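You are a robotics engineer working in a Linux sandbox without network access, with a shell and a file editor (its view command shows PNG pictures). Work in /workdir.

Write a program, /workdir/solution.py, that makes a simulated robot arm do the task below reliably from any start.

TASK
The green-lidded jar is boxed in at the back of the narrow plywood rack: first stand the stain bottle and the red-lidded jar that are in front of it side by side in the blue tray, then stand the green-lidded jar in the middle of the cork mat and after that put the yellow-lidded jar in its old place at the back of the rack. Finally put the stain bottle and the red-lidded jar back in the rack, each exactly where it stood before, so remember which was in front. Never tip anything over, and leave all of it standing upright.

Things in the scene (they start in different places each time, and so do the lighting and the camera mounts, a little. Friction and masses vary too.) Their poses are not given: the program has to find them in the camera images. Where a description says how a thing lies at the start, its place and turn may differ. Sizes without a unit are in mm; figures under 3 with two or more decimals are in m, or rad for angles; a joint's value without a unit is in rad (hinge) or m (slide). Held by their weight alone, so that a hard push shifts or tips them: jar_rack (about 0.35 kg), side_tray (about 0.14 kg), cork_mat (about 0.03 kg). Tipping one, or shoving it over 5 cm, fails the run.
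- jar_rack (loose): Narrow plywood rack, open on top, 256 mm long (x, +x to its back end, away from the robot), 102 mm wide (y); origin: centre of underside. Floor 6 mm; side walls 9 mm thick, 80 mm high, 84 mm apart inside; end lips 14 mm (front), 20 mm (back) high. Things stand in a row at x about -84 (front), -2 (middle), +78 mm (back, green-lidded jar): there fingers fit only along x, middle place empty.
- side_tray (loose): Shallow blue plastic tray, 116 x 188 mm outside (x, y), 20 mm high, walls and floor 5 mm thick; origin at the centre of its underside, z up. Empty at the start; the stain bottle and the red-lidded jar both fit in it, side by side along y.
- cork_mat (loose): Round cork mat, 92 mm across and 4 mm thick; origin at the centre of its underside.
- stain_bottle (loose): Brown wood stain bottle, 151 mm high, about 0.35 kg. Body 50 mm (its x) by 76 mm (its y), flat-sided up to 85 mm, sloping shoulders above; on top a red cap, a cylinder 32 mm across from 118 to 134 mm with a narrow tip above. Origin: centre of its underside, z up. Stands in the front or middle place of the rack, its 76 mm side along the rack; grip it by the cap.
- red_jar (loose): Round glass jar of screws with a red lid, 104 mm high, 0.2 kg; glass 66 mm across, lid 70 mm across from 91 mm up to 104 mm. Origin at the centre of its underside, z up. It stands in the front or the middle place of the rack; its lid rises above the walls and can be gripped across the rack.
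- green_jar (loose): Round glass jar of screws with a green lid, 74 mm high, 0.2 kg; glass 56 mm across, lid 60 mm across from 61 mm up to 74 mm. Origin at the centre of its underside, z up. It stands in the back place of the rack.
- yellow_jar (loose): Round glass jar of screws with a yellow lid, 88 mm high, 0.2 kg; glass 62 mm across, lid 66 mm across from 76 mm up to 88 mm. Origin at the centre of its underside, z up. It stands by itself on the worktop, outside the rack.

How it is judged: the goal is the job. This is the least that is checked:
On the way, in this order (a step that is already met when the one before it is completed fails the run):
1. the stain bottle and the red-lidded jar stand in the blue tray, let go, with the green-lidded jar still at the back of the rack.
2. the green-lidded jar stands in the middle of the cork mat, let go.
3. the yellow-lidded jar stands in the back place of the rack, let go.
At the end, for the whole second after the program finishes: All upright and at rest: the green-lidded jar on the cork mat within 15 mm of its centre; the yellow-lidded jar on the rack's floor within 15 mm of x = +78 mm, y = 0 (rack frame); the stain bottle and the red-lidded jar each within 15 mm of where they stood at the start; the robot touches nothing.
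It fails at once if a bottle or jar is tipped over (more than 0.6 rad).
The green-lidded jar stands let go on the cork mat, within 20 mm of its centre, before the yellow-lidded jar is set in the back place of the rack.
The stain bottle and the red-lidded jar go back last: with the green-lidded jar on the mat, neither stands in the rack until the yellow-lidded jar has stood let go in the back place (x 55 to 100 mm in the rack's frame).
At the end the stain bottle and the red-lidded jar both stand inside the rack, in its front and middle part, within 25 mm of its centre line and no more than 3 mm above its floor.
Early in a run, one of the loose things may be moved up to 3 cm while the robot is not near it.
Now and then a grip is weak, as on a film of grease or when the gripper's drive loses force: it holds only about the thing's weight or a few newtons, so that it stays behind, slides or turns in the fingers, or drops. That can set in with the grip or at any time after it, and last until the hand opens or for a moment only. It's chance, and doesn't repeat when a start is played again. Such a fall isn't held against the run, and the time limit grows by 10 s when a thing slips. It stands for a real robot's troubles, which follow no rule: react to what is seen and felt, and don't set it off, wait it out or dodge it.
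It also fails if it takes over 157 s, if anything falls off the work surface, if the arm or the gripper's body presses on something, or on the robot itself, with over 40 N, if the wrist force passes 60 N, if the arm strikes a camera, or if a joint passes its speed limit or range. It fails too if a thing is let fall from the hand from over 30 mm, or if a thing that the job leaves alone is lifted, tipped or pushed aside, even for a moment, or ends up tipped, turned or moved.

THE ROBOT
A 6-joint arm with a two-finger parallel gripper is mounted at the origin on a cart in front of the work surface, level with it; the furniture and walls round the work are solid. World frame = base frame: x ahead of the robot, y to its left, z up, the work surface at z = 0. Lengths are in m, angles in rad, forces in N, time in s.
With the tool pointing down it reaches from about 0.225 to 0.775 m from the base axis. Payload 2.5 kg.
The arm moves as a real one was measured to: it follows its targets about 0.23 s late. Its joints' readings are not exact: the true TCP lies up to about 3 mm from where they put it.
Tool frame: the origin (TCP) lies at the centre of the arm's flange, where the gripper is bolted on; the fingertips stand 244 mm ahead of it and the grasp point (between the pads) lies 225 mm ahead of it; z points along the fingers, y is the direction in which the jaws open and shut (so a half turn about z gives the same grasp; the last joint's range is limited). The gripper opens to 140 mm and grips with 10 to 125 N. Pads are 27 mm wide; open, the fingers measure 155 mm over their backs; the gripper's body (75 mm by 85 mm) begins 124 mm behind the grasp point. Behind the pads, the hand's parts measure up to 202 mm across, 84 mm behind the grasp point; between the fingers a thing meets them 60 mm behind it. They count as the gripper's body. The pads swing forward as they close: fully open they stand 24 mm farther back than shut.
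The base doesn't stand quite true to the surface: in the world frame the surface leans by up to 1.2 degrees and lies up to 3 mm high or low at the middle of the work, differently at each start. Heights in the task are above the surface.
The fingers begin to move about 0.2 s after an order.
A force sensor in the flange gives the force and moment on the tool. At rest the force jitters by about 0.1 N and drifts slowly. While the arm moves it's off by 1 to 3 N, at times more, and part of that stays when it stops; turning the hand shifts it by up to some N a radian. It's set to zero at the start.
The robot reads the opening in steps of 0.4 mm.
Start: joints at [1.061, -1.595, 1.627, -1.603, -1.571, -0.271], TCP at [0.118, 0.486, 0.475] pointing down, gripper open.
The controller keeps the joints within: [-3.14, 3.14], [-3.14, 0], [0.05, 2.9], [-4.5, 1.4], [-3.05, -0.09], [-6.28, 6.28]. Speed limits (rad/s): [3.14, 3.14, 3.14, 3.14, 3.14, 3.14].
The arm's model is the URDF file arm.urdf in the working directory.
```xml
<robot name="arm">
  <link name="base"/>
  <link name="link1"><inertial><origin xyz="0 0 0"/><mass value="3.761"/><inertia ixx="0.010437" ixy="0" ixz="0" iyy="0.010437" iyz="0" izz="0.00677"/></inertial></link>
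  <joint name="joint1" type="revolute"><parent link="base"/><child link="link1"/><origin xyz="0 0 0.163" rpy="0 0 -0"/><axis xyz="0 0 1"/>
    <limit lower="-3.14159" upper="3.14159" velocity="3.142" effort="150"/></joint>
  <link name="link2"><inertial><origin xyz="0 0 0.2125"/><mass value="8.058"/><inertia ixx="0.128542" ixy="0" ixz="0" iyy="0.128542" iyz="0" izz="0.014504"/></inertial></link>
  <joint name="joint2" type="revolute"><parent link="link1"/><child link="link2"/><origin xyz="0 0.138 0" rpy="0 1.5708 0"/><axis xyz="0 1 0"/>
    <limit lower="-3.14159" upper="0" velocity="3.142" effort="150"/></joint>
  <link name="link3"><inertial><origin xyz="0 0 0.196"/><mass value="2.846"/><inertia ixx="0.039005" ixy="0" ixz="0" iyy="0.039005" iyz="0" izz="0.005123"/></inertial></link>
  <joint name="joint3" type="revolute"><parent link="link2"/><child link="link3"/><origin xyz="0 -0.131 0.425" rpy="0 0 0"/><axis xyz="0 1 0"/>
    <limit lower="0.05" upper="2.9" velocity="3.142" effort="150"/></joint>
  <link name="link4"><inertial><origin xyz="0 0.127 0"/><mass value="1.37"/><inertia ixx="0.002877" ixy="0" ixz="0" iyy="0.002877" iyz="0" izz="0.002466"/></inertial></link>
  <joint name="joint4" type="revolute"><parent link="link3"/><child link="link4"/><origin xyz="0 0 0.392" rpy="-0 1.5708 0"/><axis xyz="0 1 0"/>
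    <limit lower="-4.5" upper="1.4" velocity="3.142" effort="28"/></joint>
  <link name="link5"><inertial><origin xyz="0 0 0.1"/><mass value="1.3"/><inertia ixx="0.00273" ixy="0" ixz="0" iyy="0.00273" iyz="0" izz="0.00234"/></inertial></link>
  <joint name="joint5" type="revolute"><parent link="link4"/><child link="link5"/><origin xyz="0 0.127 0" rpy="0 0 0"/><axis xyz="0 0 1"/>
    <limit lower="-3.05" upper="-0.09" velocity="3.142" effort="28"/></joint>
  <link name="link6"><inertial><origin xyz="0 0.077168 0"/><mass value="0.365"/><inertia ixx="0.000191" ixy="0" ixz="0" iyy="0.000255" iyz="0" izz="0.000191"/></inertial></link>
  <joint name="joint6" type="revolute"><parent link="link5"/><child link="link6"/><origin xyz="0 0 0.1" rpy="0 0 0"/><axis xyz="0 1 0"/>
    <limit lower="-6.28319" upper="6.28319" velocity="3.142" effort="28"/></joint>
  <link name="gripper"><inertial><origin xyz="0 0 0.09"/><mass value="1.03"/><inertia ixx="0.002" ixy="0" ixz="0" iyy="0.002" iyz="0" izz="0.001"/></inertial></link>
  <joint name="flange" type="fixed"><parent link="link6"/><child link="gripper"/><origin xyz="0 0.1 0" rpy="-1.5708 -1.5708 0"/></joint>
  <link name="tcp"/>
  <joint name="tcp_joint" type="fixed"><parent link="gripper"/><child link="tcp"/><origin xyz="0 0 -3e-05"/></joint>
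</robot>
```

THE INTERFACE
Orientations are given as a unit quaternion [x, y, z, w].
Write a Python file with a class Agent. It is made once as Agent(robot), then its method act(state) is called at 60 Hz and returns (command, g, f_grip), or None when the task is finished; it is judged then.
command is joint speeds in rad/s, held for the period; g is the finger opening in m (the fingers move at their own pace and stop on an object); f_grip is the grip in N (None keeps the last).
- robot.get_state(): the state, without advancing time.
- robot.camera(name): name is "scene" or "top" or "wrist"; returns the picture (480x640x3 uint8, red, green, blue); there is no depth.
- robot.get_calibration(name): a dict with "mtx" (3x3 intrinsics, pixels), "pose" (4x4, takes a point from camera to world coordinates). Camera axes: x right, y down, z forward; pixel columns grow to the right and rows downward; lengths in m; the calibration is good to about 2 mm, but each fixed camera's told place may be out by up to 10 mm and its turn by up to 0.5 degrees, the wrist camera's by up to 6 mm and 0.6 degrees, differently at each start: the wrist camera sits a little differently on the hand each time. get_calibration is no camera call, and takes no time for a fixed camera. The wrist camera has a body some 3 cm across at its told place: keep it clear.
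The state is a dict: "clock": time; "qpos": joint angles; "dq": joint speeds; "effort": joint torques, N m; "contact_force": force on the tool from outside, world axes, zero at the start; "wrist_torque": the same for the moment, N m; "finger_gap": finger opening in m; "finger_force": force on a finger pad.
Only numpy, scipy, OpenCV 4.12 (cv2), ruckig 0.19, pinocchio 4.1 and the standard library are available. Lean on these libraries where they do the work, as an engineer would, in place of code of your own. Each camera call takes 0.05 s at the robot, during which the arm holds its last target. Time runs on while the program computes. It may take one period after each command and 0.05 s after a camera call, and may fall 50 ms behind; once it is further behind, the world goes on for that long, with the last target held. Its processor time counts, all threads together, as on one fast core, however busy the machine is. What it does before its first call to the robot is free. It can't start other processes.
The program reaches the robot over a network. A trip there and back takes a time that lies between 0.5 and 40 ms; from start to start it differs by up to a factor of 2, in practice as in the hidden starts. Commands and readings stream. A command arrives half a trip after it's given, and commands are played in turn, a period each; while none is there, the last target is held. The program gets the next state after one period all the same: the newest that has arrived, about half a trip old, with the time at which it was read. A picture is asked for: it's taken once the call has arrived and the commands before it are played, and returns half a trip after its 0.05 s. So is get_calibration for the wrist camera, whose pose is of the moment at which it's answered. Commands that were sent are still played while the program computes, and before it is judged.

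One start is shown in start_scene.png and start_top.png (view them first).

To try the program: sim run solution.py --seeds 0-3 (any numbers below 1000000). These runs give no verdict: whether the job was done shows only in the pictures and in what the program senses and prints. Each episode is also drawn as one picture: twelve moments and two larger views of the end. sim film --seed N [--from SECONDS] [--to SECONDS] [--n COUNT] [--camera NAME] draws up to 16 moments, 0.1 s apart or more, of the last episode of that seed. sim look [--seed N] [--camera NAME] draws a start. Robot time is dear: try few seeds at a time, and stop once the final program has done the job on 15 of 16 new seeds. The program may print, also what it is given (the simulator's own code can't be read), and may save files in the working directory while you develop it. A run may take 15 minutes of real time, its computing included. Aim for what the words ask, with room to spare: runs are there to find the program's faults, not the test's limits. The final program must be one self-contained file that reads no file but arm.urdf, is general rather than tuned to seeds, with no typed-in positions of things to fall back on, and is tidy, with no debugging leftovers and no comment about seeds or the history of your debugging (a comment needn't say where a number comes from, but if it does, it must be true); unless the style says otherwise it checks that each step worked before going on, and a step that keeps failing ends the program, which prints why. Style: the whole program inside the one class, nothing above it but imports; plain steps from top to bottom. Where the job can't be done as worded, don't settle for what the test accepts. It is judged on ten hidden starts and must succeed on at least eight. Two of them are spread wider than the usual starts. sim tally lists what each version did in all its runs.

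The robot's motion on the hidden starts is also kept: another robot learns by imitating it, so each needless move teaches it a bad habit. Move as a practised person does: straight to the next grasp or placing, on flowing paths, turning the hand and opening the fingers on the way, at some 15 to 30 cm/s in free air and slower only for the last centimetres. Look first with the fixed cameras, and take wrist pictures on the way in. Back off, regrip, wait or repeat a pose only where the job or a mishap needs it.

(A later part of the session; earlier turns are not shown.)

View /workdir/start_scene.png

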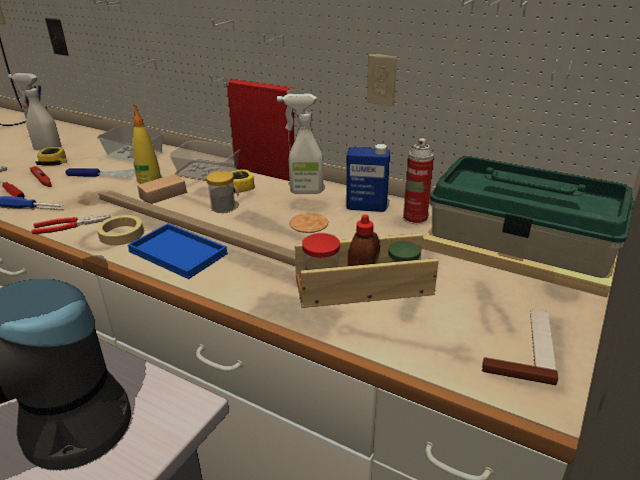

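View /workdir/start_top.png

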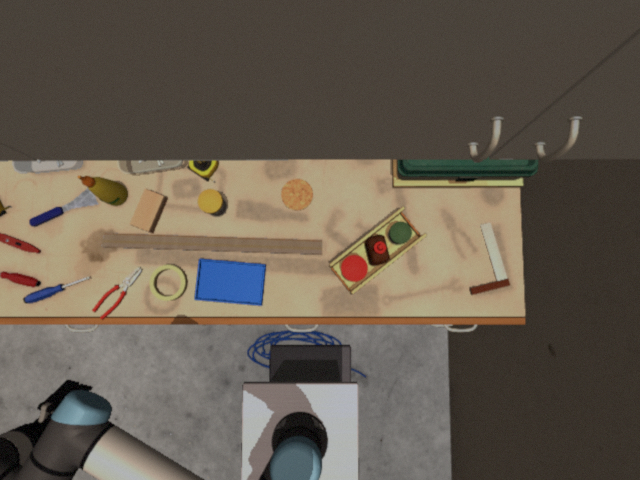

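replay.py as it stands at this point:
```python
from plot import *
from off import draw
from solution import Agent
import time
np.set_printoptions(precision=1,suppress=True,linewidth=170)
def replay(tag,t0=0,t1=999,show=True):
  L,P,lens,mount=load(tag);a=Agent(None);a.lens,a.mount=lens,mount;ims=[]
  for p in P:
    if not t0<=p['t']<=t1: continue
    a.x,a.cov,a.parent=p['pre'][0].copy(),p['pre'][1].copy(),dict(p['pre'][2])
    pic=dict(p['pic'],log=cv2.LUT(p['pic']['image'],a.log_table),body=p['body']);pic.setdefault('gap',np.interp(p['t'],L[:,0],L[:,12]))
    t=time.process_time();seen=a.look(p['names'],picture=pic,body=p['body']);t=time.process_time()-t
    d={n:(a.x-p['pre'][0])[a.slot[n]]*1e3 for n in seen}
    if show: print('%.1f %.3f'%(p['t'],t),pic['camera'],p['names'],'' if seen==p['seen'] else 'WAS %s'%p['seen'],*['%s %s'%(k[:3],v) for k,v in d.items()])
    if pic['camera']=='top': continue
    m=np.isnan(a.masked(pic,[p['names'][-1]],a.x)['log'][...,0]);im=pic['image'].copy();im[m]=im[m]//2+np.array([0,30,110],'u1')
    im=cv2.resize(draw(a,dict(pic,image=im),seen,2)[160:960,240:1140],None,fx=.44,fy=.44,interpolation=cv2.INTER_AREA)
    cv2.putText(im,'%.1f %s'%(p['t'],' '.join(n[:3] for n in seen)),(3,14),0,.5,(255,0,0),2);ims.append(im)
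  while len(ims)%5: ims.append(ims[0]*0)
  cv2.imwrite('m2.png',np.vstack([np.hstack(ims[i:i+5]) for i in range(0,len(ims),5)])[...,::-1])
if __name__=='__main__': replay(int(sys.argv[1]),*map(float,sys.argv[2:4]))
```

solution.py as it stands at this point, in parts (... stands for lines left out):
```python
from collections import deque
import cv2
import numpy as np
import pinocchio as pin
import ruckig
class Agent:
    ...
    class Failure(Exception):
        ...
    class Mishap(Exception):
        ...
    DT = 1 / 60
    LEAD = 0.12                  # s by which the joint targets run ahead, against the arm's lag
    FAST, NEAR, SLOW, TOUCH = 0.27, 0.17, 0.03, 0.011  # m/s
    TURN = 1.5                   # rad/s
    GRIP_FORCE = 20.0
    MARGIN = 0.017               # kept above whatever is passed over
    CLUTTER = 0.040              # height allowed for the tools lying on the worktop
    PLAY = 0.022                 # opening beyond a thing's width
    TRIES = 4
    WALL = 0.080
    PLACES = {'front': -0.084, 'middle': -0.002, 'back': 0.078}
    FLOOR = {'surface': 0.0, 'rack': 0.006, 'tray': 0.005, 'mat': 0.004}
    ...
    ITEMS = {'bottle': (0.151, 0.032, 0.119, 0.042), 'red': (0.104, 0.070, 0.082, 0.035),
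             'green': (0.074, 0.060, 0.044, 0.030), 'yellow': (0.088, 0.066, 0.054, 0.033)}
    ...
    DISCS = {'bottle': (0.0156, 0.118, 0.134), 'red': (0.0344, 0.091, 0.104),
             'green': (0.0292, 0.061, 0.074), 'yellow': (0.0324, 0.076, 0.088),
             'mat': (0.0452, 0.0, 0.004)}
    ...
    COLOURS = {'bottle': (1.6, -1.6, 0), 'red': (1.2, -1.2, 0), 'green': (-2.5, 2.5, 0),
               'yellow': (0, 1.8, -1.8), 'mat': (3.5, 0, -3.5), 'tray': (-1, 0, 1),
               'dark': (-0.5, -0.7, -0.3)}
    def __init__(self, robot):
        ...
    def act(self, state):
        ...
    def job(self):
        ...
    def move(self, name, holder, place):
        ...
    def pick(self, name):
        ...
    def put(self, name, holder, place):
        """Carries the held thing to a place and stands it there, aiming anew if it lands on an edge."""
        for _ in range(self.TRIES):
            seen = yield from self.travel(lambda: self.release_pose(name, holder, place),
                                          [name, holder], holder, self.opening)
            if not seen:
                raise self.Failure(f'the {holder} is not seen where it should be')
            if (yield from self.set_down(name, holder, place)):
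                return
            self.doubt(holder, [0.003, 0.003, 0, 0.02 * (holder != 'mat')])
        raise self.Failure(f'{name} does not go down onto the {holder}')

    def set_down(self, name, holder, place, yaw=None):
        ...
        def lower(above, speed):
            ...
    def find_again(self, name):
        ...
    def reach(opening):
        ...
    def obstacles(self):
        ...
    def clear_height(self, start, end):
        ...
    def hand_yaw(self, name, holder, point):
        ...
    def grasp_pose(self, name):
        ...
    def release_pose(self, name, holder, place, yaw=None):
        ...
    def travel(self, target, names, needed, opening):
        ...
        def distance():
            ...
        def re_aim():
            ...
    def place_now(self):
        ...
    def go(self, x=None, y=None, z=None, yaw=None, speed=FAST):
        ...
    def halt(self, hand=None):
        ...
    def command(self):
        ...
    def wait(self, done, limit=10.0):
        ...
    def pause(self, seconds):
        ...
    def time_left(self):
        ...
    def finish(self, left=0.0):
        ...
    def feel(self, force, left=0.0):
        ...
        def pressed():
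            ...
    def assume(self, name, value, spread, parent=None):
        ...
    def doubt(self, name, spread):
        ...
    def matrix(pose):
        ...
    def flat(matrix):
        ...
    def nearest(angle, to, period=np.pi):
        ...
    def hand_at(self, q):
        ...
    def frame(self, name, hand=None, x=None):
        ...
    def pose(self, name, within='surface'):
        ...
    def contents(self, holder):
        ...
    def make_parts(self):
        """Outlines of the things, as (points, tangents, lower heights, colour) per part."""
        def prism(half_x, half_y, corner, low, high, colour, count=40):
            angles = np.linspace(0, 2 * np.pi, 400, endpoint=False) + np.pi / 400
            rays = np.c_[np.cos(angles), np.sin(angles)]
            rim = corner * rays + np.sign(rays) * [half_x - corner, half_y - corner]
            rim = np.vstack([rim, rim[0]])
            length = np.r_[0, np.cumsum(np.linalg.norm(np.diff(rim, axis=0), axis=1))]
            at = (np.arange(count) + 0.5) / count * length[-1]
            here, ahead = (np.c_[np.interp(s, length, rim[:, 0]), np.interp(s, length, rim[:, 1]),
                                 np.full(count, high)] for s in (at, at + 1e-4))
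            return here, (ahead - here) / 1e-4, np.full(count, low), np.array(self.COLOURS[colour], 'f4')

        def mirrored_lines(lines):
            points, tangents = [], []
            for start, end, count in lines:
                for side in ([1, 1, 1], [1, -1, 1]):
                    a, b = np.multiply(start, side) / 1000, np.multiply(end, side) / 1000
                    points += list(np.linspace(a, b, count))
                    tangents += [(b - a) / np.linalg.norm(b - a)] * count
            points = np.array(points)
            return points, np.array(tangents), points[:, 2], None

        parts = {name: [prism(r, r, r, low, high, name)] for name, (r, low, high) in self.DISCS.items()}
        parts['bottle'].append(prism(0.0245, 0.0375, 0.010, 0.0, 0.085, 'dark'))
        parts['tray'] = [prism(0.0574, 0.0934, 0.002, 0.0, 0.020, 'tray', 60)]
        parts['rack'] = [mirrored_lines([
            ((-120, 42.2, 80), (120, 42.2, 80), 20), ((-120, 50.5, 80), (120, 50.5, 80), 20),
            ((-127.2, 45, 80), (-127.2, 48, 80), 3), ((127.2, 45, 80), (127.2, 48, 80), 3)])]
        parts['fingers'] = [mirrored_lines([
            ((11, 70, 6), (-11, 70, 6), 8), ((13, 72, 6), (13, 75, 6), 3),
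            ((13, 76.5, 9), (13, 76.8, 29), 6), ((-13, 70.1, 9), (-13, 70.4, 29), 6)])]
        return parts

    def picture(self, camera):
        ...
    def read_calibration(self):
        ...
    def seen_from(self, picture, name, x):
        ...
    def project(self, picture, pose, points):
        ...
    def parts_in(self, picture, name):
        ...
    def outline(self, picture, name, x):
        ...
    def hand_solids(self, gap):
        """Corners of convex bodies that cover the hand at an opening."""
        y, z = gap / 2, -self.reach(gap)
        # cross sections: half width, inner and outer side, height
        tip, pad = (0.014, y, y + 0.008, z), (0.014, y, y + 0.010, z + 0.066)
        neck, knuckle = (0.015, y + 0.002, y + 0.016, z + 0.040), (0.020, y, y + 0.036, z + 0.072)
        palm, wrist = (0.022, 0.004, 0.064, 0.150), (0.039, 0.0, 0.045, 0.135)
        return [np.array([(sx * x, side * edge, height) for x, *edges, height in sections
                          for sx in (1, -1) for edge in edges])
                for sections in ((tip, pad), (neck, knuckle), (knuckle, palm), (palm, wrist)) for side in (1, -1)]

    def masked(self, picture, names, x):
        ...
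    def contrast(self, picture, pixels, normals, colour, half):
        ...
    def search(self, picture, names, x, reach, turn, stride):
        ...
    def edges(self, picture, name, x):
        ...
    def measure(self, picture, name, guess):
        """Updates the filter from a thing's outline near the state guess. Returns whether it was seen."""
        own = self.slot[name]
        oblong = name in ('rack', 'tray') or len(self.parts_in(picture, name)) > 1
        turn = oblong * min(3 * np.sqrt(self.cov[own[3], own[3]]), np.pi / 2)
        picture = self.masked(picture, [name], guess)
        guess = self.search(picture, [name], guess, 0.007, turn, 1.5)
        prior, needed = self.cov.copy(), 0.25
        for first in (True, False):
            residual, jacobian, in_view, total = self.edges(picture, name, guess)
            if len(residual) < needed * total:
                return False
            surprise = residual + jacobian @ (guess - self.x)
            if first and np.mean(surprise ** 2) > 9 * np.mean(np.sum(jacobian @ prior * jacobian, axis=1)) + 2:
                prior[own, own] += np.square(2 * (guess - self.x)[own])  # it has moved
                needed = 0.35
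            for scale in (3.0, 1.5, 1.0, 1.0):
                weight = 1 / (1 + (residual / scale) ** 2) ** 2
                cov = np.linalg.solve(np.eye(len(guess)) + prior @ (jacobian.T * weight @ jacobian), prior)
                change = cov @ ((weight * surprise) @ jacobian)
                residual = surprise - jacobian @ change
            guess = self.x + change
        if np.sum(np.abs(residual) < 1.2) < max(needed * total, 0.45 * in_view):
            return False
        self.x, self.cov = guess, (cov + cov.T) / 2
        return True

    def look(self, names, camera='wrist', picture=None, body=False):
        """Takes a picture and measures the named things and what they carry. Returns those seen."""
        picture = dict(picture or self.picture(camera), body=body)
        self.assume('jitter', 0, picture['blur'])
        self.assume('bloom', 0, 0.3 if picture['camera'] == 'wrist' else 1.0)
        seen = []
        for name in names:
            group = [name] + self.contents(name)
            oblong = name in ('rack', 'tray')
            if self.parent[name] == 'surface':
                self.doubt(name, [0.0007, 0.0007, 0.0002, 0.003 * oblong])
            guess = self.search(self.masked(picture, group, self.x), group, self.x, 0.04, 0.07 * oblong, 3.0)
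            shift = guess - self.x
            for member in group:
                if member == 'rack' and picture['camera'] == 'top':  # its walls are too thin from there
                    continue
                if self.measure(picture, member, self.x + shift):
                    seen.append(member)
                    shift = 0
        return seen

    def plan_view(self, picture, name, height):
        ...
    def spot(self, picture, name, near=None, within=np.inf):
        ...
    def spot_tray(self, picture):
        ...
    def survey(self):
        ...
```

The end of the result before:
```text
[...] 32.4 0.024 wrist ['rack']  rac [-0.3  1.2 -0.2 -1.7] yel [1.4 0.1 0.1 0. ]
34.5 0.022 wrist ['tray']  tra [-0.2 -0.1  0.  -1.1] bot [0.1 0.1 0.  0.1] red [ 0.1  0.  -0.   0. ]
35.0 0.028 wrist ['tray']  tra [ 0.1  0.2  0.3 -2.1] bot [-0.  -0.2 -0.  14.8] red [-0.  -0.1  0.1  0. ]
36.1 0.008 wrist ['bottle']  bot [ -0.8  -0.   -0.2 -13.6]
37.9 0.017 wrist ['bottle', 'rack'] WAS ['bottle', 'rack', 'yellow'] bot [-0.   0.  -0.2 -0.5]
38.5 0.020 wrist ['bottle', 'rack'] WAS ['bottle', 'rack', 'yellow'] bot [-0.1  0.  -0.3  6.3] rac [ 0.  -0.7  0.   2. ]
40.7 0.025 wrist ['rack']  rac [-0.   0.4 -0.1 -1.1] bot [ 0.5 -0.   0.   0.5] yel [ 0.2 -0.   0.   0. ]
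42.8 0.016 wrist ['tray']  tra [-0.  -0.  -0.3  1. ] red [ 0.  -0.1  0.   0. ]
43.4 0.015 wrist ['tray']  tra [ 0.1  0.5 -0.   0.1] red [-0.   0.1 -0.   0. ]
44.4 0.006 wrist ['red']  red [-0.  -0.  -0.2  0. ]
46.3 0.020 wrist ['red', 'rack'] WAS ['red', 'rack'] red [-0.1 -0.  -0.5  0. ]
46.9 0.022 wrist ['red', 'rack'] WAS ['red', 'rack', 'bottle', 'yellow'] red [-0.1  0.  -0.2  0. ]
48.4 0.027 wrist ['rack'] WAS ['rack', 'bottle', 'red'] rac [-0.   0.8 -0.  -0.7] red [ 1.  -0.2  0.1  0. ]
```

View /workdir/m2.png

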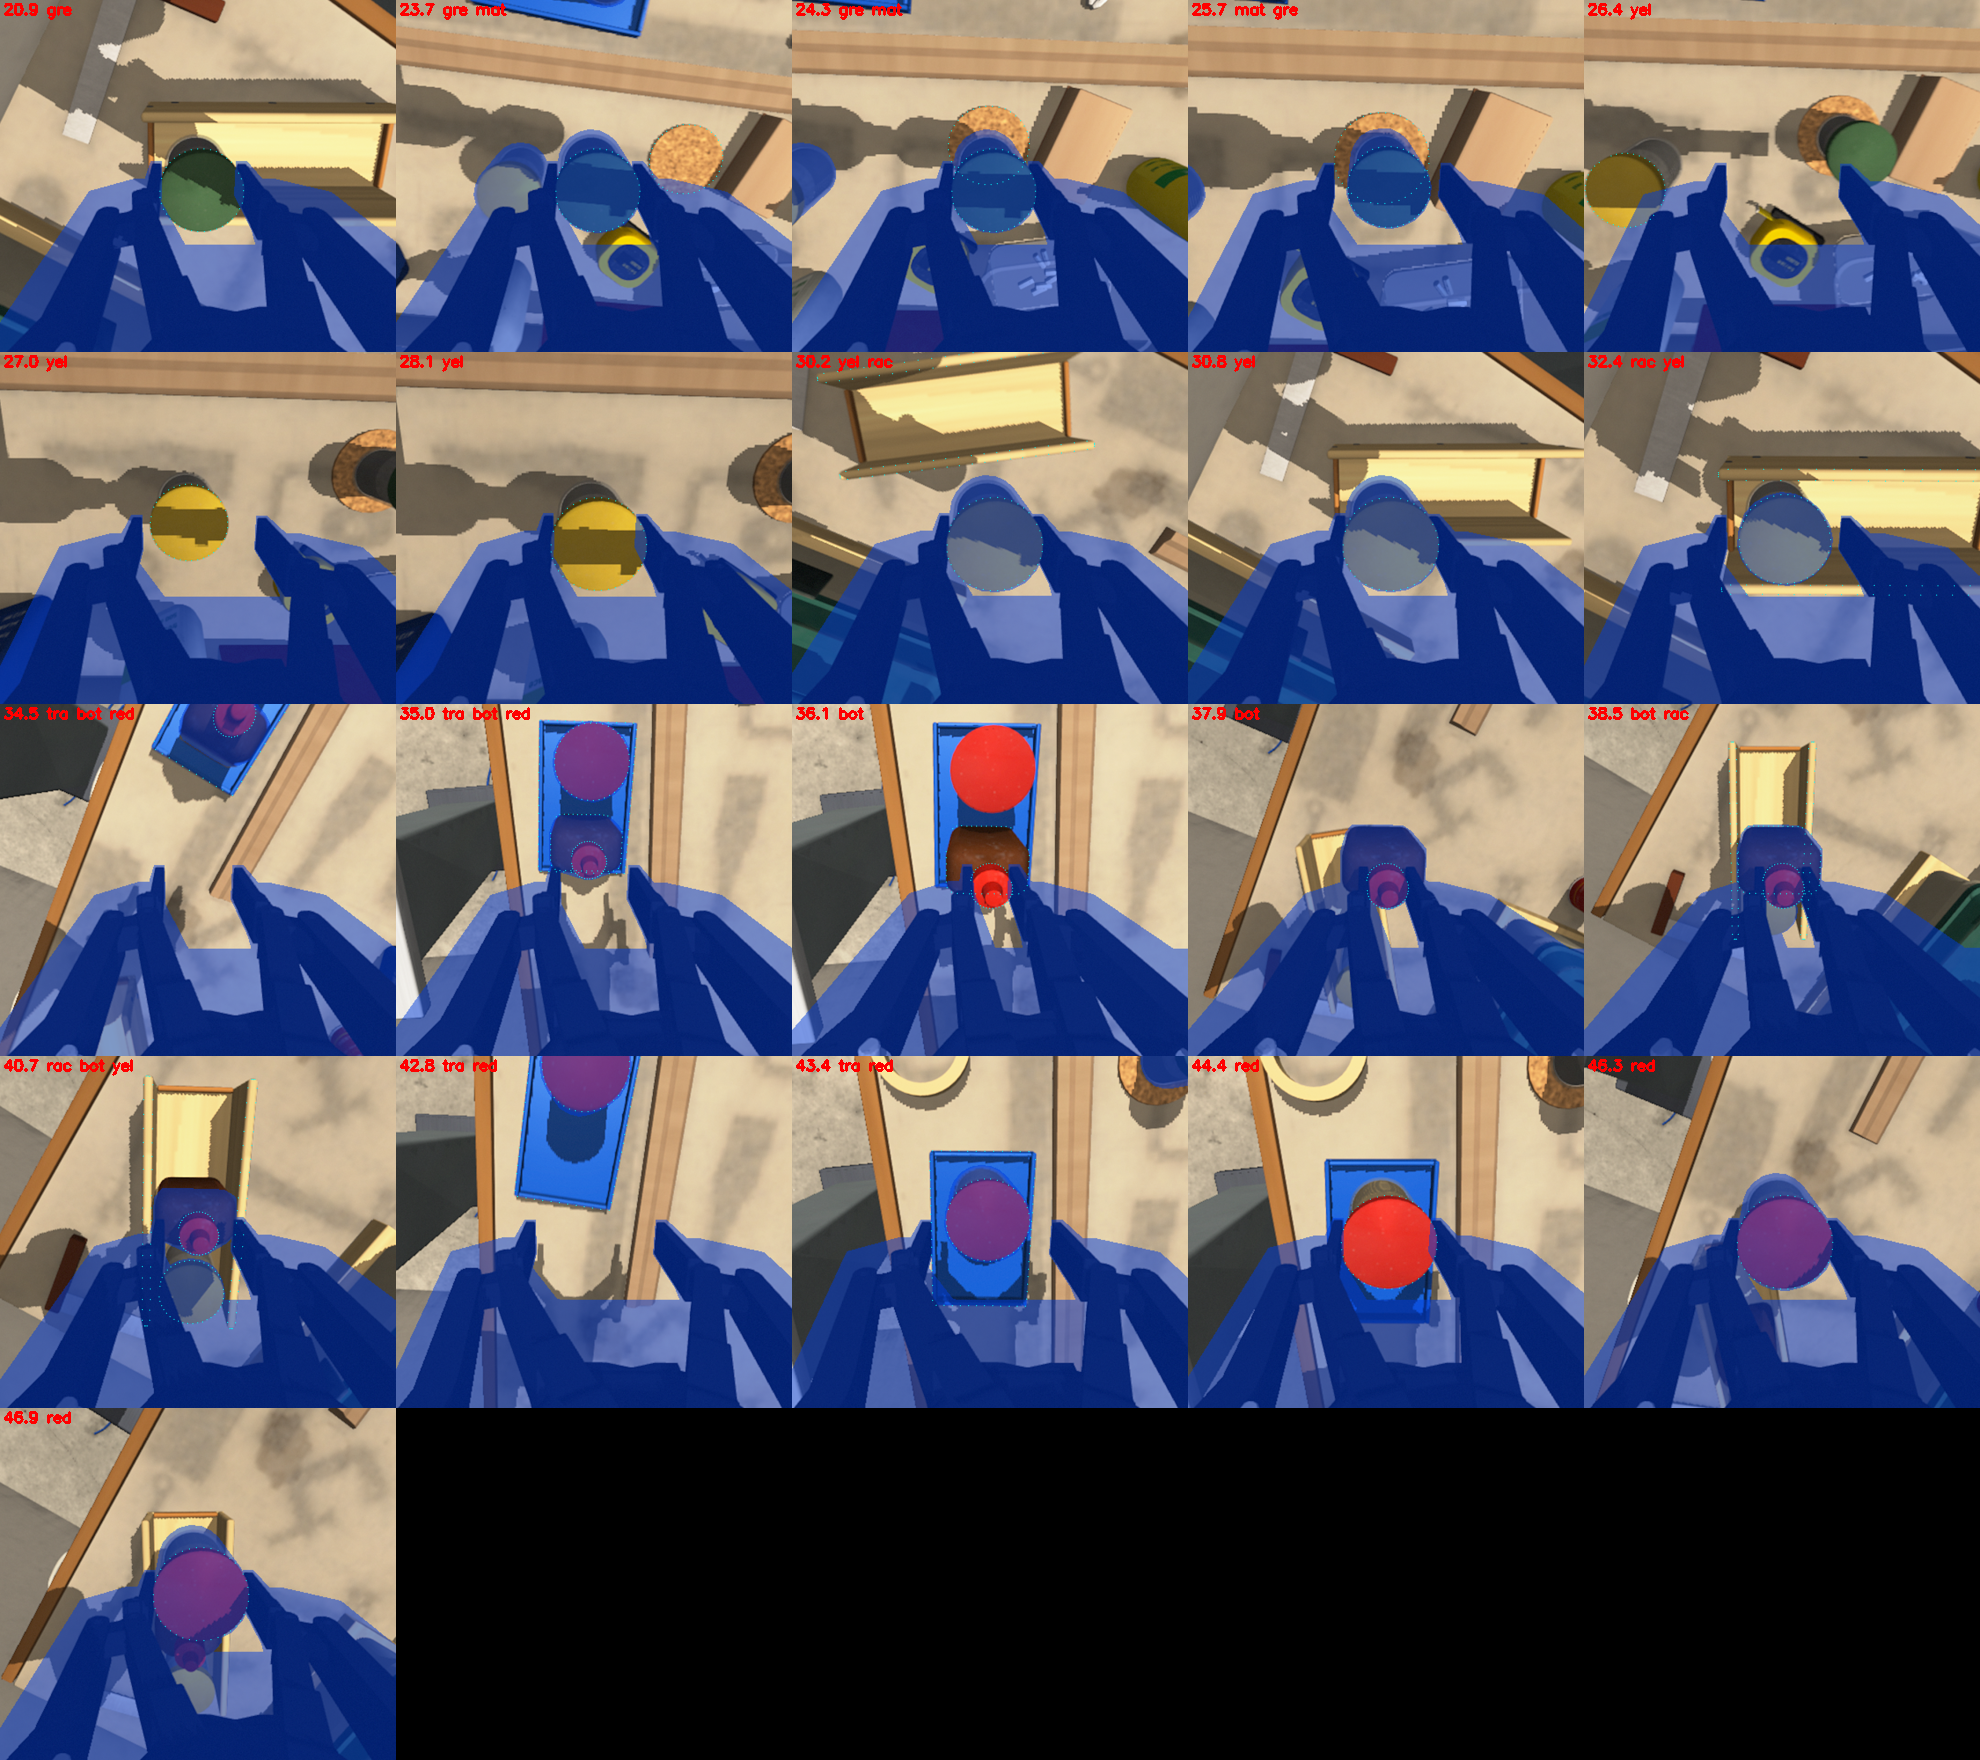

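```bash
cd /workdir; python - <<'E'
s=open('solution.py').read()
def rep(a,b):
    global s
    assert s.count(a)==1,(s.count(a),a)
    s=s.replace(a,b)
def span(a,b,new):
    global s
    i=s.index(a);j=s.index(b,i);s=s[:i]+new+s[j:]
rep("(0.020, y, y + 0.036, z + 0.072)","(0.018, y, y + 0.030, z + 0.072)")
rep("(0.022, 0.004, 0.064, 0.150), (0.039, 0.0, 0.045, 0.135)","(0.020, 0.004, 0.060, 0.150), (0.038, 0.0, 0.045, 0.153)")
rep("((-120, 42.2, 80), (120, 42.2, 80), 20), ((-120, 50.5, 80), (120, 50.5, 80), 20),",
    "((-122, 42.2, 80), (122, 42.2, 80), 28), ((-122, 50.5, 80), (122, 50.5, 80), 28),")
rep("prior, needed = self.cov.copy(), 0.25","prior, needed = self.cov.copy(), 12")
rep("if len(residual) < needed * total:","if len(residual) < needed:")
rep("needed = 0.35","needed = 0.35 * total")
rep("max(needed * total, 0.45 * in_view)","max(needed, 0.45 * in_view)")
rep("""                if self.measure(picture, member, self.x + shift):
                    seen.append(member)
                    shift = 0
""","""                if self.measure(picture, member, self.x + shift) or (
                        np.abs(shift).max() > 0.004 and self.measure(picture, member, self.x)):
                    seen.append(member)
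                    shift = 0
""")
span("            seen = yield from self.travel(lambda: self.release_pose","            if (yield from self.set_down(name, holder, place)):","""            yield from self.travel(lambda: self.release_pose(name, holder, place), [name, holder], name, self.opening)
""")
open('solution.py','w').write(s)
E
python replay.py 226662779839 | grep wrist | grep rack; python replay.py 226682383838 | grep wrist | grep rack;  python replay.py 226682383838 20 47.5 >/dev/null
```

View /workdir/m2.png

```text
3.2 0.028 wrist ['rack'] WAS ['red'] rac [-4.2 -1.1 -0.2  0.3] red [ 1.7  0.  -0.   0. ]
3.8 0.032 wrist ['rack'] WAS ['rack', 'bottle', 'red', 'green'] rac [-0.8  0.8 -0.1  3.2] bot [ 1.3  0.2 -0.  -7.4] red [ 1.6 -0.2  0.1  0. ]
11.2 0.021 wrist ['rack'] WAS ['rack', 'bottle', 'green'] rac [-0.3  0.1 -0.   0.1]
11.8 0.038 wrist ['rack']  rac [-0.6 -0.5 -0.2 -0.9] bot [-0.2  0.   0.1 -6.6] gre [-0.4  0.  -0.   0. ]
19.0 0.016 wrist ['rack']  rac [ 0.2  0.2 -0.2  0.1] gre [ 0.2 -0.1 -0.   0. ]
19.6 0.022 wrist ['rack']  rac [-0.1  0.1 -0.2  3.5] gre [-0.2  0.1  0.2  0. ]
30.2 0.022 wrist ['yellow', 'rack']  yel [0.1 0.  0.1 0. ] rac [ 0.1  0.2 -0.2 -0.8]
30.8 0.014 wrist ['yellow', 'rack'] WAS ['yellow'] yel [ 0.  -0.   0.1  0. ] rac [-0.4  0.2 -0.1 -0.8]
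32.4 0.024 wrist ['rack']  rac [-0.2  1.1 -0.2 -2. ] yel [1.3 0.3 0.2 0. ]
37.9 0.019 wrist ['bottle', 'rack'] WAS ['bottle', 'rack', 'yellow'] bot [-0.   0.  -0.2 -0.4] rac [-0.2  0.1 -0.1 -0.3]
38.5 0.024 wrist ['bottle', 'rack'] WAS ['bottle', 'rack', 'yellow'] bot [-0.1  0.  -0.3  6.3] rac [ 0.  -0.7  0.   2.2]
40.7 0.029 wrist ['rack']  rac [-0.1  0.5 -0.1 -1.7] bot [0.7 0.  0.1 0.7] yel [ 0.3 -0.   0.1  0. ]
46.3 0.031 wrist ['red', 'rack'] WAS ['red', 'rack'] red [-0.1 -0.  -0.5  0. ]
46.9 0.029 wrist ['red', 'rack'] WAS ['red', 'rack', 'bottle', 'yellow'] red [-0.1  0.  -0.2  0. ] rac [ 0.  -0.6  0.   0.4]
48.4 0.036 wrist ['rack']  rac [-0.1  0.8 -0.1 -1.6] bot [ 0.1 -0.   0.  -0.2] red [ 0.9 -0.2  0.1  0. ]
3.1 0.029 wrist ['rack'] WAS ['bottle'] rac [  7.5 -10.    0.2  -6.4] bot [-0.1 -1.2  0.   6.7]
3.7 0.043 wrist ['rack']  rac [-0.4 -2.3 -0.2 -7.9] bot [ 2.2 -1.5  0.   4.6] red [ 1.8 -0.5 -0.1  0. ] gre [ 2.1  0.5 -0.   0. ]
9.7 0.025 wrist ['rack']  rac [ 0.5 -0.2 -0.2 -1. ] red [-0.4  0.1 -0.   0. ]
10.3 0.027 wrist ['rack']  rac [ 0.7 -1.4  0.   0.8] red [-1.1  0.2  0.2  0. ] gre [-0.7  0.1 -0.   0. ]
16.6 0.019 wrist ['rack']  rac [-0.1  0.1 -0.1 -0.5] gre [ 0.1  0.  -0.   0. ]
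17.2 0.025 wrist ['rack']  rac [-0.  -0.5 -0.2  1.8] gre [-0.1  0.1  0.1  0. ]
26.8 0.019 wrist ['yellow', 'rack']  yel [-0.   0.  -0.1  0. ] rac [ 0.1  0.2 -0.1 -1.2]
27.4 0.022 wrist ['yellow', 'rack']  yel [-0.   0.  -0.1  0. ] rac [ 0.1 -0.5 -0.1  1.4]
29.0 0.025 wrist ['rack']  rac [-0.1  0.4 -0.2 -0.9] yel [0.7 0.1 0.1 0. ]
33.7 0.020 wrist ['red', 'rack'] WAS ['red', 'yellow'] red [-0.1  0.  -0.2  0. ] rac [ 0.2  0.1 -0.  -0.6]
34.3 0.023 wrist ['red', 'rack'] WAS ['red', 'rack', 'yellow'] red [-0.   0.  -0.1  0. ] rac [-0.1 -0.5 -0.1 -0.2]
34.6 0.025 wrist ['red', 'rack'] WAS ['red', 'rack', 'yellow'] red [-0.   0.  -0.1  0. ] rac [-0.2  0.3  0.1 -0.9]
36.2 0.042 wrist ['rack']  rac [ 0.   0.5 -0.2  0.3] red [ 0.4 -0.5  0.   0. ] yel [0.1 0.  0.  0. ]
40.6 0.033 wrist ['bottle', 'rack'] WAS ['bottle', 'rack', 'red'] bot [ 0.1  0.  -0.   0.4]
41.2 0.024 wrist ['bottle', 'rack'] WAS ['bottle', 'rack', 'red', 'yellow'] bot [ 0.1  0.   0.1 17.6] rac [ 0.1 -0.5  0.1  2.3]
43.4 0.028 wrist ['rack']  rac [-0.1  0.6  0.  -0.2] bot [ 0.5 -0.4  0.   0.6] red [-0. -0. -0.  0.]
```

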